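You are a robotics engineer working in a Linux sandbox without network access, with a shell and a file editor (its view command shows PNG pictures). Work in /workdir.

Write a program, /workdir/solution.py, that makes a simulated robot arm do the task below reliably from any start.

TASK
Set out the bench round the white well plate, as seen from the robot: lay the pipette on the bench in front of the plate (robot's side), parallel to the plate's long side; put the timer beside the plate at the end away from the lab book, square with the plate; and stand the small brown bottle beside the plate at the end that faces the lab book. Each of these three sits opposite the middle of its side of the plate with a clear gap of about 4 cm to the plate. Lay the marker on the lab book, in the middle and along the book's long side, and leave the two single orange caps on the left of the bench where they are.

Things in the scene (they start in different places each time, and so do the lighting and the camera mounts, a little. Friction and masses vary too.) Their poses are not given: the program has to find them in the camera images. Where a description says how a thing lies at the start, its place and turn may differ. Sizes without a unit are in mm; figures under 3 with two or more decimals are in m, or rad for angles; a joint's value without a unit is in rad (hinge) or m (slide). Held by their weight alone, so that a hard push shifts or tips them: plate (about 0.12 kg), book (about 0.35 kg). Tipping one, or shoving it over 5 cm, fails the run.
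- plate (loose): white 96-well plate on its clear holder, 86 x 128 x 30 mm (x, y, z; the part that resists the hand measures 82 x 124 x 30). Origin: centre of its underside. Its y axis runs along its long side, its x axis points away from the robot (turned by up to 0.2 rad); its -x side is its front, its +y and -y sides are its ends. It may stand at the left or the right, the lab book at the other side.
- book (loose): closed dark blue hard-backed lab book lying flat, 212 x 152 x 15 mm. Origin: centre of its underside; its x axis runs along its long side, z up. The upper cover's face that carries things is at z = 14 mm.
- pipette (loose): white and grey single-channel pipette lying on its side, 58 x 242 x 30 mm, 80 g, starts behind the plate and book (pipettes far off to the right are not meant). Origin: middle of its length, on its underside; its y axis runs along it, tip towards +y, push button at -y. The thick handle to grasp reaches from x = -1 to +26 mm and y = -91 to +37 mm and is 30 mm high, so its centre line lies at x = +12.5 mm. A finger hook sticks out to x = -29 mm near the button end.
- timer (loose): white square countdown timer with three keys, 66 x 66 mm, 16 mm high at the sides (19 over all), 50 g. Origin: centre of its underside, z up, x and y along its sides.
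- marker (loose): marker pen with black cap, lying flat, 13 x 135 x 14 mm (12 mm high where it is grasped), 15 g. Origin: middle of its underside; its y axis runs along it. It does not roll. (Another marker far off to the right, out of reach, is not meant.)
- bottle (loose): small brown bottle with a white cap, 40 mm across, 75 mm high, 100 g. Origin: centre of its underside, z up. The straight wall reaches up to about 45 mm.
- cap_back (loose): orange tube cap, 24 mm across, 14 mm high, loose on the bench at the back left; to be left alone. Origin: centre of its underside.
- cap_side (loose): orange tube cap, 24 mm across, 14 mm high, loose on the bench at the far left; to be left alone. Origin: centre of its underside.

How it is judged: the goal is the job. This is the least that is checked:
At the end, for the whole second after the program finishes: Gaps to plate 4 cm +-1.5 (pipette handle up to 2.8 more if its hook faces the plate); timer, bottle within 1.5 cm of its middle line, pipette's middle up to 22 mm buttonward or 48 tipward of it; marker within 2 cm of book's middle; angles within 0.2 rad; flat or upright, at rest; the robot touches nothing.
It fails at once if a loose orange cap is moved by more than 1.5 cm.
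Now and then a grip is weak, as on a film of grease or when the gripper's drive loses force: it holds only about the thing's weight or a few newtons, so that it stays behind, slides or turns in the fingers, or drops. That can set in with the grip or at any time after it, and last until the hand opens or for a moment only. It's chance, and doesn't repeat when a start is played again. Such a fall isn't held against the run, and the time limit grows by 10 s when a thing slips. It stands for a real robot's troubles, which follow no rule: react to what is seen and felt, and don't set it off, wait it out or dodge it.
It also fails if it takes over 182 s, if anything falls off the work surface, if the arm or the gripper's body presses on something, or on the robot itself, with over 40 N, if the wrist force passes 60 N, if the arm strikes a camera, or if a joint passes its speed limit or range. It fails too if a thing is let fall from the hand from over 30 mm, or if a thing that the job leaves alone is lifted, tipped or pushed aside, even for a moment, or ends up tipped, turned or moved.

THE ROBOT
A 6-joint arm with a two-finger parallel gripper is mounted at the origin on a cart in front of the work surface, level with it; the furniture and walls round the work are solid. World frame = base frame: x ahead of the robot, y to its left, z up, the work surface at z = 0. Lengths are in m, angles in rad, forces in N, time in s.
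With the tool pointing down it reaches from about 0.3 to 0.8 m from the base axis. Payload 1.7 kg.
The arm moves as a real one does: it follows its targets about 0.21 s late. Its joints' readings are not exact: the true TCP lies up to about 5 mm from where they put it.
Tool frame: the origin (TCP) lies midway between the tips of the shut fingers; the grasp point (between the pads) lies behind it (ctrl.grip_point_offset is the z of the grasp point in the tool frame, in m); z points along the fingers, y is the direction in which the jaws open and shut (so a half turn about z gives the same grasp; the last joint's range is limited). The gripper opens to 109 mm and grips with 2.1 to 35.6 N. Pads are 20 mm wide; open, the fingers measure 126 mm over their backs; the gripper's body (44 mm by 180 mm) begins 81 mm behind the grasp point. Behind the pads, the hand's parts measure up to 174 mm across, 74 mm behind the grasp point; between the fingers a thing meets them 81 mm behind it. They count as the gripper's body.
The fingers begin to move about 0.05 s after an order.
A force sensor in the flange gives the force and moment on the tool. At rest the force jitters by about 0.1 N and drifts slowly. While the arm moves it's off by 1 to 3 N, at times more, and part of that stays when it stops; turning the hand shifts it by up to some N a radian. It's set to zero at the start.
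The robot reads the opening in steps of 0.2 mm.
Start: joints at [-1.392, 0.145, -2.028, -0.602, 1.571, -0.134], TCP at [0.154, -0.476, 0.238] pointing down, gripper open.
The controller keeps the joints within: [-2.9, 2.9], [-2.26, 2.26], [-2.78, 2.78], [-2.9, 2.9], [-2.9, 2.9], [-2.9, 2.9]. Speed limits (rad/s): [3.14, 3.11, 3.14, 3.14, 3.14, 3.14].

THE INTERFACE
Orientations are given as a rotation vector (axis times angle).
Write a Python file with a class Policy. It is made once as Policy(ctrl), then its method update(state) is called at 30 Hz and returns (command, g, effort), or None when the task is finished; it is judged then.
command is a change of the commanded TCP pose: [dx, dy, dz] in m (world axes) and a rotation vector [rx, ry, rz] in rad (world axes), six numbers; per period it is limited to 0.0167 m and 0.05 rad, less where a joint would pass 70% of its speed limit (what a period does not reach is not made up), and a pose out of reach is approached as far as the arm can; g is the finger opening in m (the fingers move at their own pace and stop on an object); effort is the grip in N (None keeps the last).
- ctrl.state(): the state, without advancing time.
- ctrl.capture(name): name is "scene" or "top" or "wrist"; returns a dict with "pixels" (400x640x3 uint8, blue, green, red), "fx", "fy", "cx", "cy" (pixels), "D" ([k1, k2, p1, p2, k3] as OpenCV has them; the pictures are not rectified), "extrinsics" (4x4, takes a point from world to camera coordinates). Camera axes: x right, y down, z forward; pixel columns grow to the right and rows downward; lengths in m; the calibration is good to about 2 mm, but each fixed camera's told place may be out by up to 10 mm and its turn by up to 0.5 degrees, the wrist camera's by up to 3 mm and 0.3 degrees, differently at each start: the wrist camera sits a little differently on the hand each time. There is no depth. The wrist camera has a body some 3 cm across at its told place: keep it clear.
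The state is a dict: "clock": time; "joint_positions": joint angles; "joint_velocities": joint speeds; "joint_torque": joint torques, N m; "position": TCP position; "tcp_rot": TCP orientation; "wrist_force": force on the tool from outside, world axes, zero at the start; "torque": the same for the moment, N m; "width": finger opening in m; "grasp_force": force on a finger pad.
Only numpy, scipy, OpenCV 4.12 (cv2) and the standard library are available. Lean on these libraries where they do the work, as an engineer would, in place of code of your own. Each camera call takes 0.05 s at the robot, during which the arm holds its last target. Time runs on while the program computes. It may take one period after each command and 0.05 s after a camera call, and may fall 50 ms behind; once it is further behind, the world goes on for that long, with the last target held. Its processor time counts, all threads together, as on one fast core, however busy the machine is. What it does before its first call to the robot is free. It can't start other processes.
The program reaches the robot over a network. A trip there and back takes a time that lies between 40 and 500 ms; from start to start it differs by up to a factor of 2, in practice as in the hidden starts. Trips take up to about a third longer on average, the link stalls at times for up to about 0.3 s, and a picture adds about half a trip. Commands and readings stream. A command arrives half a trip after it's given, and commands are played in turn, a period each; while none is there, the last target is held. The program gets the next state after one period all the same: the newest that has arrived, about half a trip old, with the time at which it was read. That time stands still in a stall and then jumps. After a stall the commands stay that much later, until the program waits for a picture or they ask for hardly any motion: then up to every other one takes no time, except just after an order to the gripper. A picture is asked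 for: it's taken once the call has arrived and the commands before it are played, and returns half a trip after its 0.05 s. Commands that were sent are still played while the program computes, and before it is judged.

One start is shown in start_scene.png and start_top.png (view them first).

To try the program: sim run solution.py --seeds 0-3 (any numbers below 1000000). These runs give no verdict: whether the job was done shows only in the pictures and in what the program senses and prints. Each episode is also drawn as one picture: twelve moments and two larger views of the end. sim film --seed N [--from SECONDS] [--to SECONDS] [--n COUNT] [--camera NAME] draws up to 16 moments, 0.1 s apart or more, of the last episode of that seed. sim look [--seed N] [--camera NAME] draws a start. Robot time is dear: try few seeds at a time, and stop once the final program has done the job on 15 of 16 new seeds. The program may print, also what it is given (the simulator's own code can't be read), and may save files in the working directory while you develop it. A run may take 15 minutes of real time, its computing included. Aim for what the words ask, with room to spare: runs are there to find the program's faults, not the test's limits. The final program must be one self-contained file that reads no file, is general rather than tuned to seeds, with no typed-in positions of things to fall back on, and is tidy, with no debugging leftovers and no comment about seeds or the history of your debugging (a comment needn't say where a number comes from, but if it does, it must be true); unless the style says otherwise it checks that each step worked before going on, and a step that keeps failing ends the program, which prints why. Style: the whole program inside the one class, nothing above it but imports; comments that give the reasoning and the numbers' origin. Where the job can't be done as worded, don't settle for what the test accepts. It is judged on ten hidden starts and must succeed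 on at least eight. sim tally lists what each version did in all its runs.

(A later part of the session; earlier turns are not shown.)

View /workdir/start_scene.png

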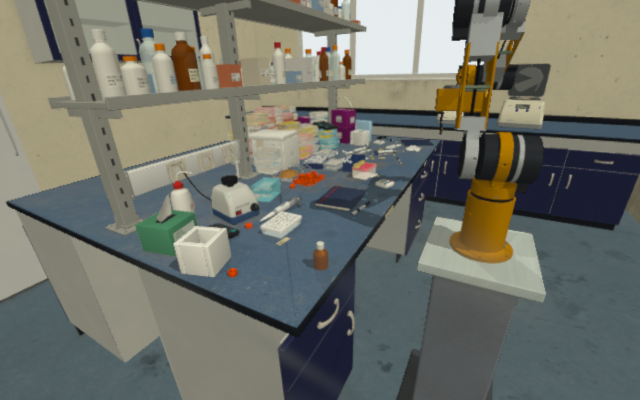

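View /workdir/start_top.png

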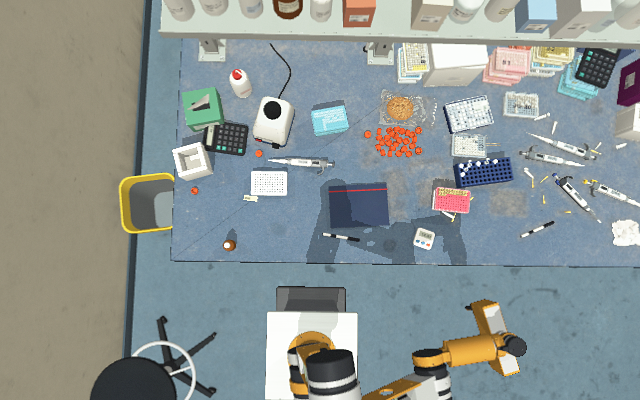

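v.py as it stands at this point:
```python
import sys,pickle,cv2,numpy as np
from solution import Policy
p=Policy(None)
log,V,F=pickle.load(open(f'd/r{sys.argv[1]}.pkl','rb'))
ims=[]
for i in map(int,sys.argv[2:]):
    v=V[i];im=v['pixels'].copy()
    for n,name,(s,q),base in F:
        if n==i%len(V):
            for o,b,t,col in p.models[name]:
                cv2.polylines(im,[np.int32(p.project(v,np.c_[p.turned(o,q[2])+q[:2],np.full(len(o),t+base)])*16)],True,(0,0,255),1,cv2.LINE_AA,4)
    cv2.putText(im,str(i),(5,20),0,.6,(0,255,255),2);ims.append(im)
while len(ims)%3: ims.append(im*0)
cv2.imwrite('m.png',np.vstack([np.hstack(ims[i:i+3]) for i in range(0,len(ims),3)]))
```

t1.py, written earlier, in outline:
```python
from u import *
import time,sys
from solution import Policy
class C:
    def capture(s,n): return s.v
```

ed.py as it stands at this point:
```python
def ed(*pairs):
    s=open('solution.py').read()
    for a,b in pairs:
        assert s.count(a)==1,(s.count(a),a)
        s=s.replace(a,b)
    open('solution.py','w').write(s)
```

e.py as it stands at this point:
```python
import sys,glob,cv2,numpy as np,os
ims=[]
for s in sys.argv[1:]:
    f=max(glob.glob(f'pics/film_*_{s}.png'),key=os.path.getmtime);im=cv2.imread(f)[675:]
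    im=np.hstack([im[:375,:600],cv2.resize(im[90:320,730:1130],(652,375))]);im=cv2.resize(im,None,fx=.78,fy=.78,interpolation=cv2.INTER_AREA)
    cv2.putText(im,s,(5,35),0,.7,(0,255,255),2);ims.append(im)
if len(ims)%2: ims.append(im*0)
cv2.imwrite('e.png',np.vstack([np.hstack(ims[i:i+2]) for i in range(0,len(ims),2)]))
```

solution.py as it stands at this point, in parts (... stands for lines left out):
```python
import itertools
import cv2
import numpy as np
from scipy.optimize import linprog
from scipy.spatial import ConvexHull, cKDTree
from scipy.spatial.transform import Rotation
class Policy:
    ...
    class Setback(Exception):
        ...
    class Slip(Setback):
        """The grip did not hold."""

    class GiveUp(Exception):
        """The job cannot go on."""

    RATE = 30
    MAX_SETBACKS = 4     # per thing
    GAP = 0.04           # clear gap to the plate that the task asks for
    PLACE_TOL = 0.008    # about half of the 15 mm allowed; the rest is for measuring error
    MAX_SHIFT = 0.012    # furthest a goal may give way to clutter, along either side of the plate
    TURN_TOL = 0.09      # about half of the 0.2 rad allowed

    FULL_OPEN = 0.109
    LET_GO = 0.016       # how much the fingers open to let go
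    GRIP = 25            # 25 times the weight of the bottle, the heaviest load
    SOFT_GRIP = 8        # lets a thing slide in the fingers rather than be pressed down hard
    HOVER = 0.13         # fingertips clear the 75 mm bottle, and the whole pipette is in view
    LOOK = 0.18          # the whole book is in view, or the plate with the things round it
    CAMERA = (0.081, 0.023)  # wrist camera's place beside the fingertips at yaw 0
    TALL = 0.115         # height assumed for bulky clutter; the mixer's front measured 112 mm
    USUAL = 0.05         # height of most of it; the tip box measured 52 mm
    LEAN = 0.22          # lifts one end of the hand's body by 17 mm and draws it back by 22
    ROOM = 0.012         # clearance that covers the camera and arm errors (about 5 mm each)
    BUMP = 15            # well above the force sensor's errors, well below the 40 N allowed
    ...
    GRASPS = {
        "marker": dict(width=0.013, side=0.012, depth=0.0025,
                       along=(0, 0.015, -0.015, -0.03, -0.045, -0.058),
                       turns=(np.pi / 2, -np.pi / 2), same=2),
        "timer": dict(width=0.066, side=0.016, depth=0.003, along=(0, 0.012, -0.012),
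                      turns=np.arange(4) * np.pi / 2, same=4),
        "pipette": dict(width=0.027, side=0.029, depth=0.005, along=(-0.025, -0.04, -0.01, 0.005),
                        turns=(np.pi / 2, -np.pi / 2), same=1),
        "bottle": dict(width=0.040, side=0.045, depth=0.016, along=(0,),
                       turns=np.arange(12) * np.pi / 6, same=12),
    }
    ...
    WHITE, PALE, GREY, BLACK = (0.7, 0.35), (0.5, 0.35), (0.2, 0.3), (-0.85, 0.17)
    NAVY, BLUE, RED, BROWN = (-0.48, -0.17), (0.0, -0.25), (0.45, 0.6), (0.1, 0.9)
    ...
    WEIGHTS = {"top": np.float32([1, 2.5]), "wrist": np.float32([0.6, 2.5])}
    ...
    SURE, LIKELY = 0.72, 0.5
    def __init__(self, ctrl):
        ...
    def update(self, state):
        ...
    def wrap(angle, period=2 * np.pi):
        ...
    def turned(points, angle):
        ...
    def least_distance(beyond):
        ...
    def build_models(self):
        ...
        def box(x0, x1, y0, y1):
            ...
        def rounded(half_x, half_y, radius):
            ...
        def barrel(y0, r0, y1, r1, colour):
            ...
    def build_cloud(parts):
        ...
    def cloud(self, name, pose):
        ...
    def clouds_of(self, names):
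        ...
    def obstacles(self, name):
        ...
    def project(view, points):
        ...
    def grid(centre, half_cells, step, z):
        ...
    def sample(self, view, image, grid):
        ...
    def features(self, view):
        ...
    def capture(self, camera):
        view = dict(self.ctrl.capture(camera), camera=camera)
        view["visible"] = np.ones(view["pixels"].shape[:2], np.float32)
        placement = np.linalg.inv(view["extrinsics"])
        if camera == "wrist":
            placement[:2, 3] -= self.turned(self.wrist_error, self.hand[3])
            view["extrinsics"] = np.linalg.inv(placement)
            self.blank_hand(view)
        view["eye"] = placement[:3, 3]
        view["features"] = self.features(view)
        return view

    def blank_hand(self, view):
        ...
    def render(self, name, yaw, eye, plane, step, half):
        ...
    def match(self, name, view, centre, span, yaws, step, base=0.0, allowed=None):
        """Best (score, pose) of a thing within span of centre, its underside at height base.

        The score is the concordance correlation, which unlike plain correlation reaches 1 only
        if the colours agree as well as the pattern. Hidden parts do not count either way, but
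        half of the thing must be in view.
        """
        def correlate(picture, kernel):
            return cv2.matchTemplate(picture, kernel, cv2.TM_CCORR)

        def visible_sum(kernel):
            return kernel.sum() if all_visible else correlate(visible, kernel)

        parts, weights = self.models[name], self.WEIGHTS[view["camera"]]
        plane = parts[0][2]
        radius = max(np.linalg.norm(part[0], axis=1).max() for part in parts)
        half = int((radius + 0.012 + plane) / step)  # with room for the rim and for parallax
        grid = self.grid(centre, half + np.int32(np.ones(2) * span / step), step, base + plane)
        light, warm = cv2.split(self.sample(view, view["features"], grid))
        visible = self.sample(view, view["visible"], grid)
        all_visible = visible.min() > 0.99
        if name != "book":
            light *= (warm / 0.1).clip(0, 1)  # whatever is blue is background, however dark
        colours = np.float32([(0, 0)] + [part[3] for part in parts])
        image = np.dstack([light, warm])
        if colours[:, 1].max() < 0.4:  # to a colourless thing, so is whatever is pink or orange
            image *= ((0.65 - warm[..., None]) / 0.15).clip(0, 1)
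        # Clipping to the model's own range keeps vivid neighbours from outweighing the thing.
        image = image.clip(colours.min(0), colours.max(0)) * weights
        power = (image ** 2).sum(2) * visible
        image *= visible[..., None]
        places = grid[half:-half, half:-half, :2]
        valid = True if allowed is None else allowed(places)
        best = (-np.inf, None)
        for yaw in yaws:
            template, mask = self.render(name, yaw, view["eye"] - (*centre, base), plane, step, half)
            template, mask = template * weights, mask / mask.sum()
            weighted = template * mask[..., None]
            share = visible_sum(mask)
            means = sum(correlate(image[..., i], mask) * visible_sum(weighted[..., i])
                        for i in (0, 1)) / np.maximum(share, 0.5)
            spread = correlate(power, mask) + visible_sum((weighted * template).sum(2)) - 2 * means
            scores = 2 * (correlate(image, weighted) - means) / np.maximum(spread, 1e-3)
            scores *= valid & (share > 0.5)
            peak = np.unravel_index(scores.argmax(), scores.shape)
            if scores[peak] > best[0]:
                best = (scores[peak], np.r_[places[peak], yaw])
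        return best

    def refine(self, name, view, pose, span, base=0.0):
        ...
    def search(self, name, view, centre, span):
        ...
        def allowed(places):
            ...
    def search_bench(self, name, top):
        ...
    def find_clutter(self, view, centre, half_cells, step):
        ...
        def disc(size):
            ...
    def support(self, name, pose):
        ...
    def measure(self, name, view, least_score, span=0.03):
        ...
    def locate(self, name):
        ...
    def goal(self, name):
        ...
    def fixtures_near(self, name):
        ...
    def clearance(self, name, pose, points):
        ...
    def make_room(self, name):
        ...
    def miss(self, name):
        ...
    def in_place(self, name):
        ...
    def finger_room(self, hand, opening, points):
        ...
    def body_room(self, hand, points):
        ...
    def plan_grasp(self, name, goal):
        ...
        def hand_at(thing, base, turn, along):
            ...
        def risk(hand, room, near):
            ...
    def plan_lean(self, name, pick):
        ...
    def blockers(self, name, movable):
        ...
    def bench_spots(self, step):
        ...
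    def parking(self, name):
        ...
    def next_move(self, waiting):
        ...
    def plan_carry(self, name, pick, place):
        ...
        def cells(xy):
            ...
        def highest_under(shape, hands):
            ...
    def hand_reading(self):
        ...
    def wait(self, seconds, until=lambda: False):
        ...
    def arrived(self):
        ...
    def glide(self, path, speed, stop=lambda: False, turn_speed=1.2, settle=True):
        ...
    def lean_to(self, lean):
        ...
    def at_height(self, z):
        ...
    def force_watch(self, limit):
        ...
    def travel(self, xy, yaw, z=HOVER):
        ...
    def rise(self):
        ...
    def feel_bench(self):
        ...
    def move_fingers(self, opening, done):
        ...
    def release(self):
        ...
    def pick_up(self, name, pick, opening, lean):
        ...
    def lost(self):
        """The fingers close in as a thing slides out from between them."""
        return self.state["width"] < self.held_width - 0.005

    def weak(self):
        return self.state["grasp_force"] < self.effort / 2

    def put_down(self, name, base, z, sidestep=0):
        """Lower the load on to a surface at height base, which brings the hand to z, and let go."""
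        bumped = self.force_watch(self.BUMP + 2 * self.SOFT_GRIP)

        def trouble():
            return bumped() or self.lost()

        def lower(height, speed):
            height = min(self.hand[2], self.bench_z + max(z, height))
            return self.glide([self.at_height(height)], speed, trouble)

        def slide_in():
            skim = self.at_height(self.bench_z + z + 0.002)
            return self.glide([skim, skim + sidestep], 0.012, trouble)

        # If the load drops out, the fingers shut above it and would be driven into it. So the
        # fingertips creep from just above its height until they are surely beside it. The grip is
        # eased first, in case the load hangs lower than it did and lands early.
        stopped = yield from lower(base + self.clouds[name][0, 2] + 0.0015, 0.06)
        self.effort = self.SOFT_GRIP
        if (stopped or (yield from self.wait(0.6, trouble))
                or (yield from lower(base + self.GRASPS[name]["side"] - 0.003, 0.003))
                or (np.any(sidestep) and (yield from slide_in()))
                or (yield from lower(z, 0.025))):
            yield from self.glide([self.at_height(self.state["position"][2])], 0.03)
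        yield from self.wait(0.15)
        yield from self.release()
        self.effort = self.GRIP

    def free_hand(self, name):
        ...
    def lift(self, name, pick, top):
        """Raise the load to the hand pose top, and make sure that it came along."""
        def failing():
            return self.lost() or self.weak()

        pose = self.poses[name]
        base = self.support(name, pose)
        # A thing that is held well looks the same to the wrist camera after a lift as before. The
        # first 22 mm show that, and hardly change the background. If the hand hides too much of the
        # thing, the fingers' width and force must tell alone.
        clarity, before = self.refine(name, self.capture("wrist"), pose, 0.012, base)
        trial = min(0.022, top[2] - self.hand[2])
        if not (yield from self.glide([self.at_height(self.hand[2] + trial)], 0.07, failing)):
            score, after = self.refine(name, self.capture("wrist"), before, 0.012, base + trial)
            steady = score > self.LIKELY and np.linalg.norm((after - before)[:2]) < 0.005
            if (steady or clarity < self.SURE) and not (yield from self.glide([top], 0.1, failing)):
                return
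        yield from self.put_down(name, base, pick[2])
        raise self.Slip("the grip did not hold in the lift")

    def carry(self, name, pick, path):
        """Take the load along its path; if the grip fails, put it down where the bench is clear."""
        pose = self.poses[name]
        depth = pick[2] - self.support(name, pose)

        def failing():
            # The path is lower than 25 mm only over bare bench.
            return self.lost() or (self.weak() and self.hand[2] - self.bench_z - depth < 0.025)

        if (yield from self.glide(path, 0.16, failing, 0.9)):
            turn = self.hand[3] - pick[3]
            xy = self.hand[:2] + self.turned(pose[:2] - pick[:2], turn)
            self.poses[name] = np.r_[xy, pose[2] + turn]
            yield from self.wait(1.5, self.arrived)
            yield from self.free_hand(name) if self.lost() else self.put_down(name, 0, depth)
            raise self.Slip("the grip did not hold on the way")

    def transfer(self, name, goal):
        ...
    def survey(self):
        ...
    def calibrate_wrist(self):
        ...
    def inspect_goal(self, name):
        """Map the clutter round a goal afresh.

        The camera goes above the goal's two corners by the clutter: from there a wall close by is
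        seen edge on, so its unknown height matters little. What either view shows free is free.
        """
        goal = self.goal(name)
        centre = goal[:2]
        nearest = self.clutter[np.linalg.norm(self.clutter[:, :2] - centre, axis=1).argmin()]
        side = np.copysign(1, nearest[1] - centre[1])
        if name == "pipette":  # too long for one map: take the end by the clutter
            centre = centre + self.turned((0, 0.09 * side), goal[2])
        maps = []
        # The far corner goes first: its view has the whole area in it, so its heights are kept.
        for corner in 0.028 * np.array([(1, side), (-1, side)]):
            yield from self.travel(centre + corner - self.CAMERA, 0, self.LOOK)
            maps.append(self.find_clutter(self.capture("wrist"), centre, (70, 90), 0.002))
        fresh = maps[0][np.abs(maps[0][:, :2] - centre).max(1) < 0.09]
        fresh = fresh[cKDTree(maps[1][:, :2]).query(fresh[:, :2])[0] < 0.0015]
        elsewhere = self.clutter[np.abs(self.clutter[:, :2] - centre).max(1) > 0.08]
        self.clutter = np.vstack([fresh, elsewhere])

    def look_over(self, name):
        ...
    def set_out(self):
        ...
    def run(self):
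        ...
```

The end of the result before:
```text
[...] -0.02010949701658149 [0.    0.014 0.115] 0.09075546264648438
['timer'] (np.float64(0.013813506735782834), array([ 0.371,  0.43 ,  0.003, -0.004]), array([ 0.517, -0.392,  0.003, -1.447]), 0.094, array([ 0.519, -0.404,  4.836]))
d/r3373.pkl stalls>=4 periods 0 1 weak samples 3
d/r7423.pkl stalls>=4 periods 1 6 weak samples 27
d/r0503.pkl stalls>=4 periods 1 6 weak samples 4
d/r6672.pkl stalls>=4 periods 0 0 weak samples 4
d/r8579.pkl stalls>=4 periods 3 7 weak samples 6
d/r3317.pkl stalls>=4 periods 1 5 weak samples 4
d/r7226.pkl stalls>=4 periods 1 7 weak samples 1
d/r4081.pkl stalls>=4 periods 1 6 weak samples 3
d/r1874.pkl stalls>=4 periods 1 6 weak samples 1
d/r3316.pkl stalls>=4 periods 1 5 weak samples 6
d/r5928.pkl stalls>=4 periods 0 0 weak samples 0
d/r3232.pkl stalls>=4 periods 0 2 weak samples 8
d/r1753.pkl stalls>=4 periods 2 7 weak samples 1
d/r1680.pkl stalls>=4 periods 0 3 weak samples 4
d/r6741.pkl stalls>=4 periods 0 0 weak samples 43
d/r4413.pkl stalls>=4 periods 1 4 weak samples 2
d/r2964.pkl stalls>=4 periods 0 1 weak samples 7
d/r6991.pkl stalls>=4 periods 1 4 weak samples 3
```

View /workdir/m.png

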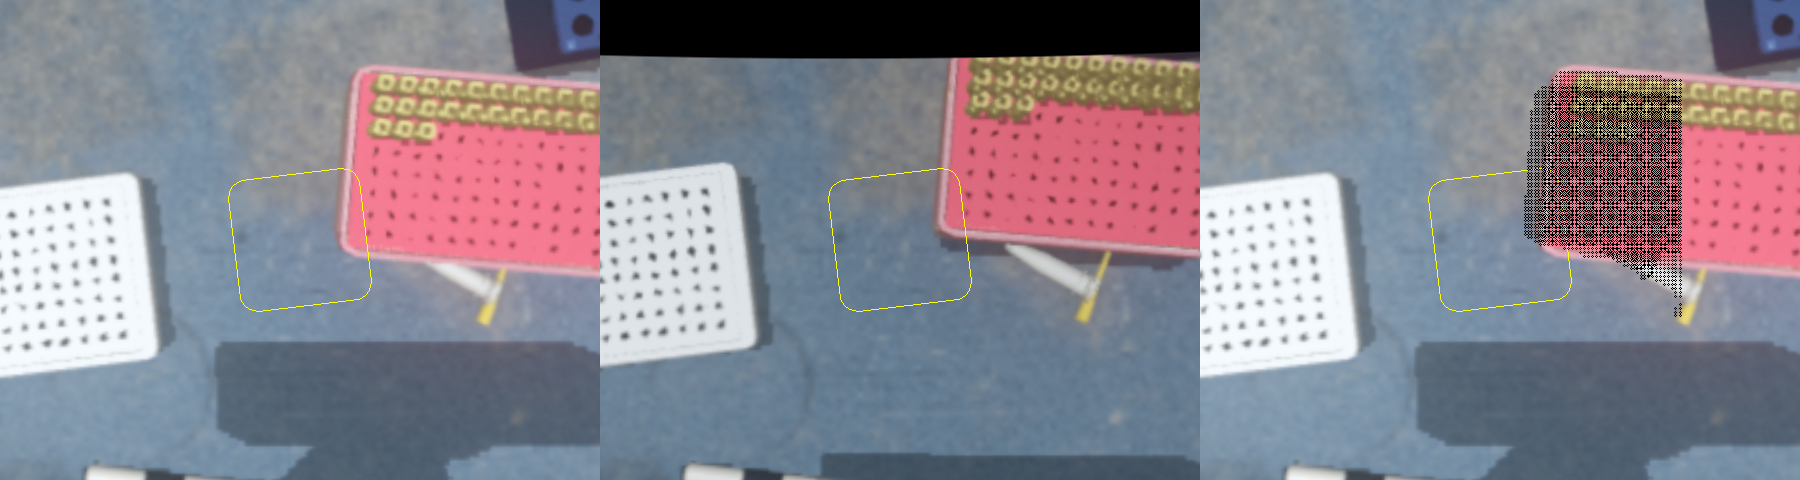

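```bash
cd /workdir; grep 'fit pipette' d/r3316.txt; python3 v.py 3316 12 13 14 16 17 23; python3 - <<'E'
from t1 import *
rows=[]
for k,ids in (('4413',(4,5)),('3317',(4,5)),('3232',(6,7))):
    log,V,F=pickle.load(open(f'd/r{k}.pkl','rb'));p=Policy(c);r=[]
    for i in ids:
        c.v=V[i];p.state=c.v['st'];p.hand=c.v['hand'];v=p.capture('wrist');g=p.grid(v['eye'][:2],(55,55),.002,.01)
        light,warm=cv2.split(p.sample(v,v['features'],g));grain=cv2.morphologyEx(cv2.blur(warm,(2,2)),cv2.MORPH_GRADIENT,np.ones((5,5)))
        r+=[p.sample(v,v['pixels'],g),cv2.applyColorMap(np.uint8((grain*5000).clip(0,255)),2),cv2.applyColorMap(np.uint8((warm*500).clip(0,255)),2)]
    rows.append(np.hstack(r))
cv2.imwrite('a.png',cv2.resize(np.vstack(rows),None,fx=2.7,fy=2.7,interpolation=0))
E
```

View /workdir/m.png

View /workdir/a.png

```text
0.0   fit pipette v0 0.86 [ 0.678  0.009 -0.092] d [ 0.     0.001 -0.05 ] base 0.000
59.2   fit pipette v12 0.82 [ 0.674  0.011 -0.068] d [0.001 0.002 0.024] base 0.000
63.2   fit pipette v13 0.81 [ 0.676  0.018 -0.056] d [0.002 0.006 0.012] base 0.000
64.7   fit pipette v14 0.82 [ 0.676  0.012 -0.056] d [ 0.    -0.006  0.   ] base 0.022
70.5   fit pipette v15 0.82 [ 0.675  0.012 -0.066] d [-0.001  0.001 -0.024] base 0.000
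74.9   fit pipette v16 0.81 [ 0.677  0.018 -0.054] d [0.002 0.006 0.012] base 0.000
76.5   fit pipette v17 0.82 [ 0.677  0.012 -0.054] d [ 0.    -0.006  0.   ] base 0.022
82.2   fit pipette v18 0.81 [ 0.676  0.012 -0.054] d [-0.001  0.001 -0.012] base 0.000
86.6   fit pipette v19 0.81 [ 0.678  0.017 -0.054] d [0.002 0.005 0.   ] base 0.000
88.2   fit pipette v20 0.82 [ 0.678  0.011 -0.042] d [ 0.    -0.006  0.012] base 0.022
93.9   fit pipette v21 0.82 [ 0.677  0.012 -0.054] d [-0.002  0.001 -0.012] base 0.000
98.2   fit pipette v22 0.82 [ 0.679  0.015 -0.042] d [0.002 0.003 0.012] base 0.000
99.8   fit pipette v23 0.82 [ 0.679  0.012 -0.042] d [ 0.    -0.003  0.   ] base 0.022
110.8   fit pipette v24 0.84 [0.405 0.221 0.098] d [0.001 0.001 0.012] base 0.000
130.5   fit pipette v29 0.82 [0.405 0.219 0.098] d [ 0.    -0.002  0.   ] base 0.000
```

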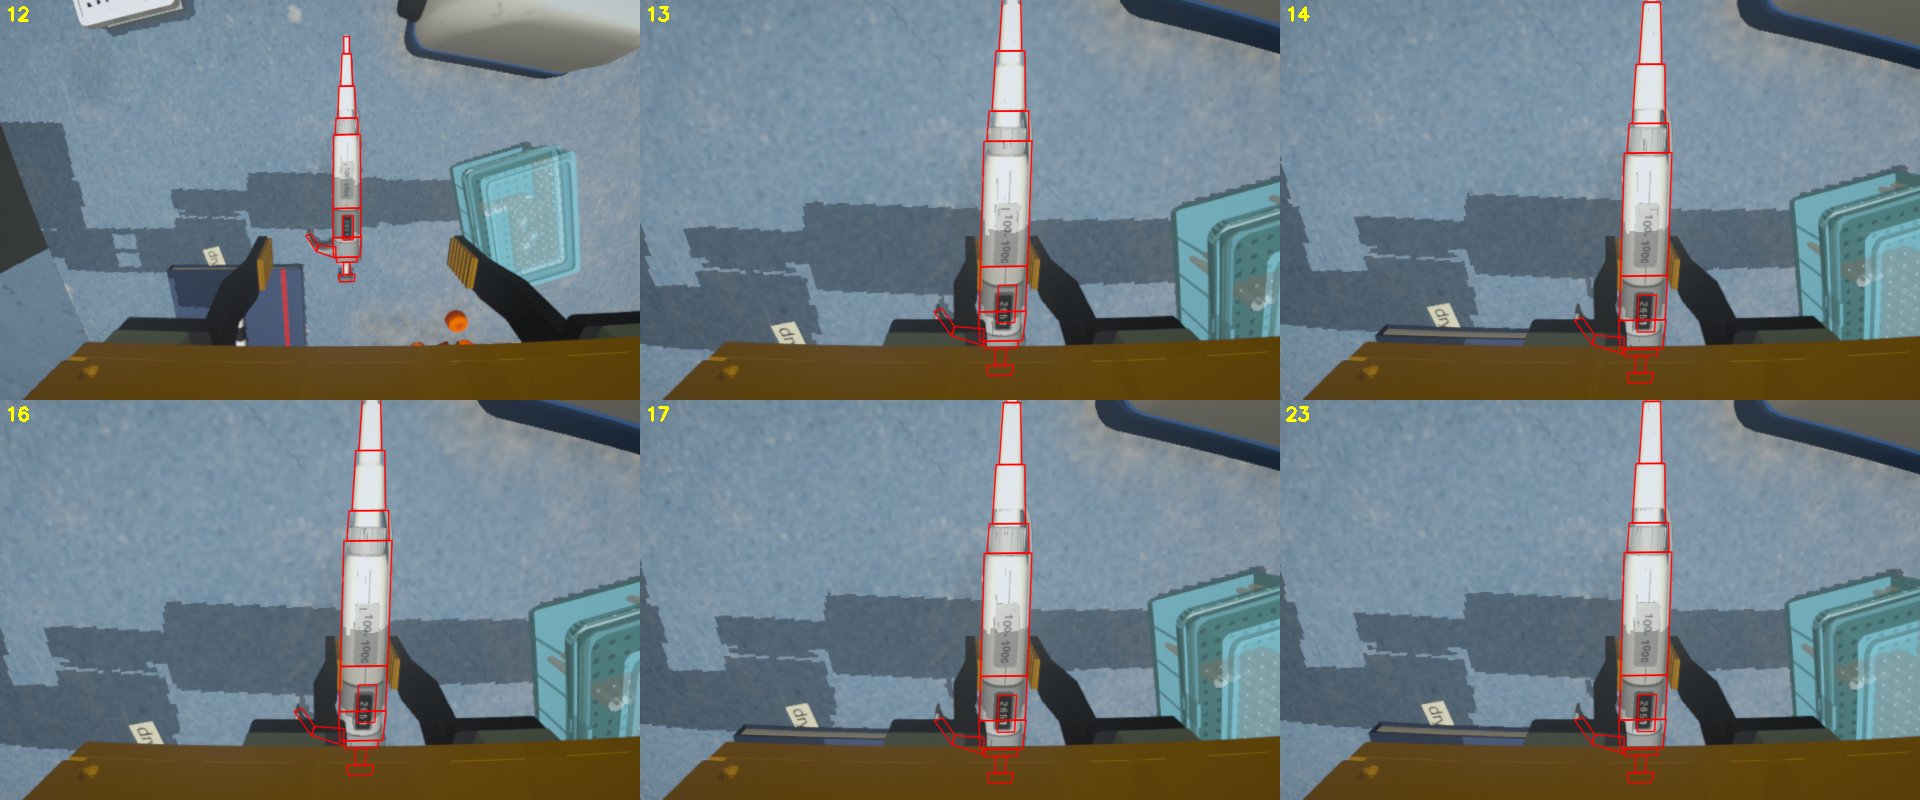

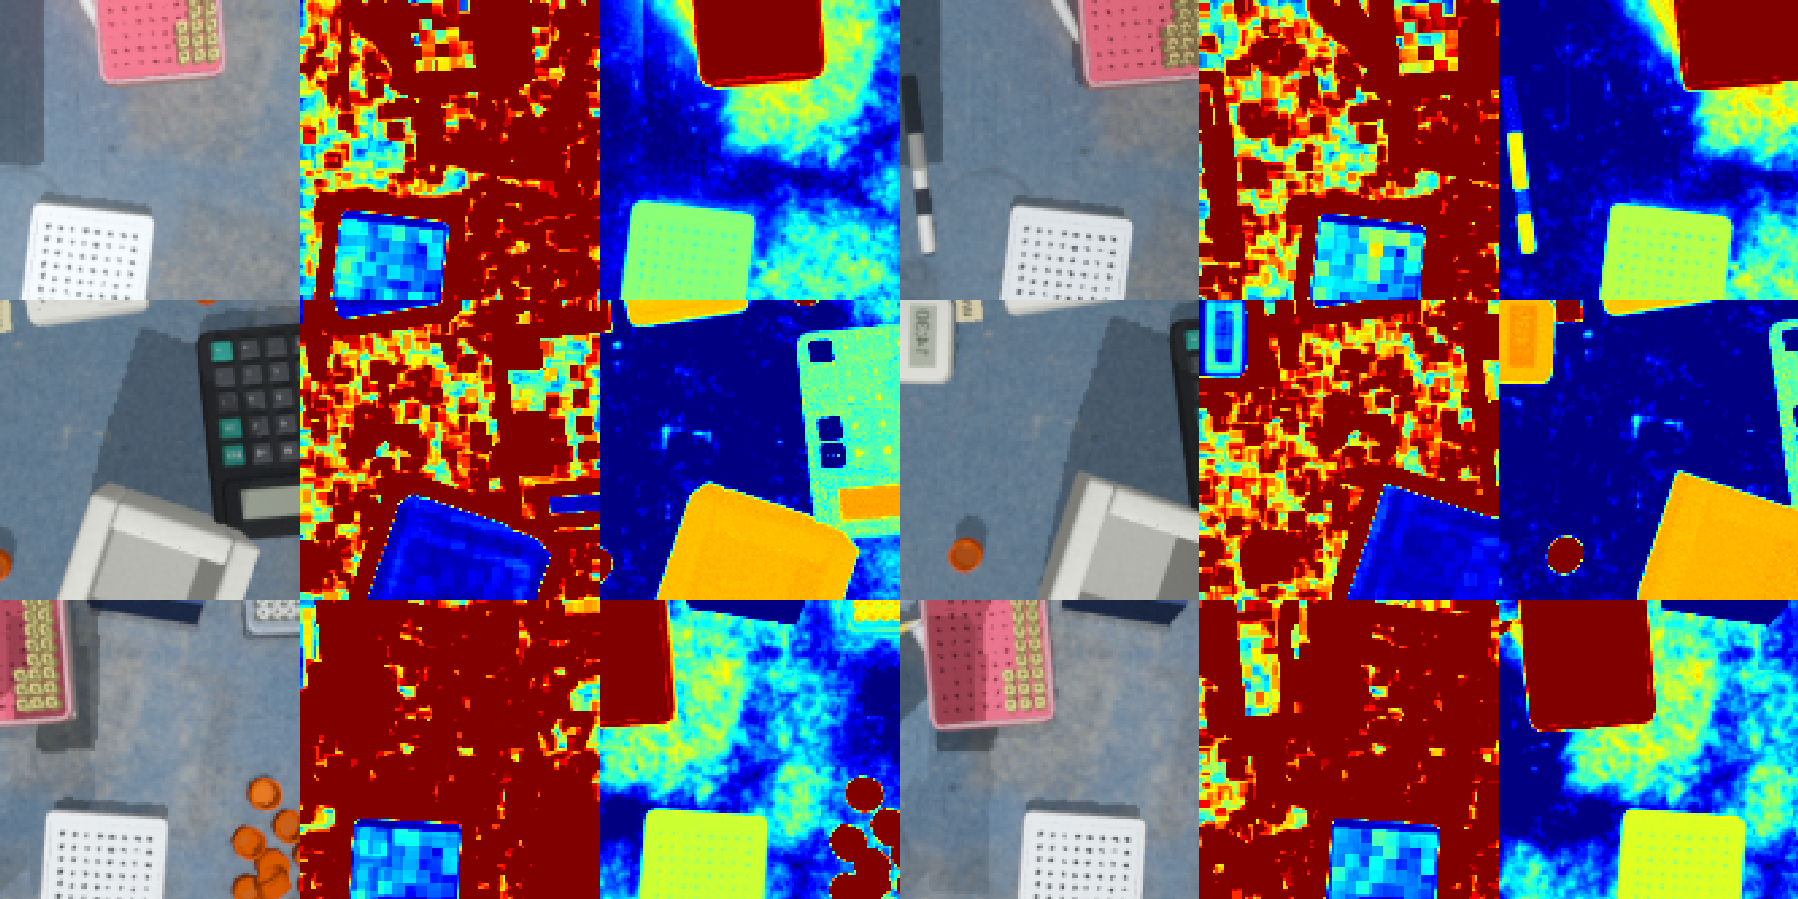

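```bash
cd /workdir; python3 - <<'E'
from ed import ed
ed(('''        nearest = self.clutter[np.linalg.norm(self.clutter[:, :2] - centre, axis=1).argmin()]
        side = np.copysign(1, nearest[1] - centre[1])
''','''        side = np.copysign(1, self.fixtures_near(name)[:, 1].mean() - centre[1])
'''),
('''            steady = score > self.LIKELY and np.linalg.norm((after - before)[:2]) < 0.005
''','''            # The camera looks on at a slant: a thing left behind seems to move by over half the lift.
            steady = score > self.LIKELY and np.linalg.norm((after - before)[:2]) < 0.45 * trial
'''),
('''camera=camera)
''','''camera=camera)
        self.state = self.ctrl.state()  # the last readings have aged while the picture came
'''),
('''        yield from self.put_down(name, base, pick[2])
        raise self.Slip("the grip did not hold in the lift")''','''        slip = self.Slip(f"{self.grip_fault()} in the lift")
        yield from self.put_down(name, base, pick[2])
        raise slip'''),
('''            yield from self.free_hand(name) if self.lost() else self.put_down(name, 0, depth)
            raise self.Slip("the grip did not hold on the way")''','''            yield from self.free_hand(name) if self.lost() else self.put_down(name, 0, depth)
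            raise slip'''),
('''            turn = self.hand[3] - pick[3]
''','''            slip = self.Slip(f"{self.grip_fault()} on the way")
            turn = self.hand[3] - pick[3]
'''),
('''    def put_down(self''','''    def grip_fault(self):
        if self.lost():
            return "it slipped out"
        return "the grip went weak" if self.weak() else "it shifted in the fingers"

    def put_down(self'''),
('MAX_SETBACKS = 4 ','MAX_SETBACKS = 5 '),
('''if name != "book":
            light *= (warm / 0.1).clip(0, 1)  # whatever''','''if name != "book":
            light *= (warm / 0.1).clip(0, 1)  # whatever'''),
('# to a colourless thing, so is whatever is pink or orange','# to a colourless thing, pink and orange are background too'),
)
E
sim run solution.py --seeds 3007-3008 | grep -v drawn; sim run solution.py --seeds 4000-4007 | grep -v drawn; python3 e.py 3007 3008 $(seq 4000 4007)
```

View /workdir/e.png

```text
seed 3007: ran (94.57 s, 6.12 s of it while the program computed)
  peaks (forces smoothed over 0.04 s; joint_speed as a share of its limit): {'wrist_N': 14.95, 'joint_speed': 0.37}
  printed:
    Done; off by marker 1 mm 0.00 rad, timer 2 mm 0.01 rad, pipette 2 mm 0.00 rad, bottle 1 mm 0.00 rad
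seed 3008: ran (77.76 s, 5.36 s of it while the program computed)
  peaks (forces smoothed over 0.04 s; joint_speed as a share of its limit): {'wrist_N': 13.1, 'joint_speed': 0.45}
  printed:
    Stopped: something stands where the timer should go; the rest is set out
2 run
seed 4000: ran (109.92 s, 6.18 s of it while the program computed)
  peaks (forces smoothed over 0.04 s; joint_speed as a share of its limit): {'wrist_N': 12.85, 'joint_speed': 0.42}
  printed:
    Done; off by marker 1 mm 0.00 rad, timer 3 mm 0.00 rad, pipette 1 mm 0.01 rad, bottle 2 mm 0.00 rad
seed 4001: ran (92.57 s, 5.3 s of it while the program computed)
  peaks (forces smoothed over 0.04 s; joint_speed as a share of its limit): {'wrist_N': 11.23, 'joint_speed': 0.37}
  printed:
    Done; off by marker 1 mm 0.00 rad, timer 1 mm 0.01 rad, pipette 1 mm 0.00 rad, bottle 1 mm 0.00 rad
seed 4002: ran (107.83 s, 6.47 s of it while the program computed)
  peaks (forces smoothed over 0.04 s; joint_speed as a share of its limit): {'wrist_N': 11.1, 'joint_speed': 0.45}
  printed:
    25 s, marker: the grip went weak in the lift
    Done; off by marker 1 mm 0.00 rad, timer 3 mm 0.03 rad, pipette 1 mm 0.01 rad, bottle 2 mm 0.00 rad
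seed 4003: ran (101.09 s, 6.29 s of it while the program computed)
  peaks (forces smoothed over 0.04 s; joint_speed as a share of its limit): {'wrist_N': 11.71, 'joint_speed': 0.4}
  printed:
    The bottle goes 8 mm from its proper place, to keep clear of something that stands there.
    Done; off by marker 0 mm 0.00 rad, timer 1 mm 0.03 rad, pipette 0 mm 0.00 rad, bottle 1 mm 0.00 rad
seed 4004: ran (101.17 s, 6.36 s of it while the program computed)
  peaks (forces smoothed over 0.04 s; joint_speed as a share of its limit): {'wrist_N': 16.79, 'joint_speed': 0.44}
  printed:
    The timer goes 10 mm from its proper place, to keep clear of something that stands there.
    Done; off by marker 1 mm 0.01 rad, timer 1 mm 0.00 rad, pipette 4 mm 0.01 rad, bottle 2 mm 0.00 rad
seed 4005: ran (112.53 s, 6.61 s of it while the program computed)
  peaks (forces smoothed over 0.04 s; joint_speed as a share of its limit): {'wrist_N': 19.91, 'joint_speed': 0.49}
  printed:
    Done; off by marker 1 mm 0.00 rad, timer 1 mm 0.00 rad, pipette 2 mm 0.00 rad, bottle 4 mm 0.00 rad
seed 4006: ran (103.77 s, 6.06 s of it while the program computed)
  peaks (forces smoothed over 0.04 s; joint_speed as a share of its limit): {'wrist_N': 12.06, 'joint_speed': 0.37}
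  printed:
    The timer goes 8 mm from its proper place, to keep clear of something that stands there.
    Done; off by marker 0 mm 0.00 rad, timer 5 mm 0.00 rad, pipette 1 mm 0.00 rad, bottle 2 mm 0.00 rad
seed 4007: ran (83.33 s, 4.82 s of it while the program computed)
  peaks (forces smoothed over 0.04 s; joint_speed as a share of its limit): {'wrist_N': 14.87, 'joint_speed': 0.43}
  printed:
    Stopped: something stands where the timer should go; the rest is set out
8 run
```

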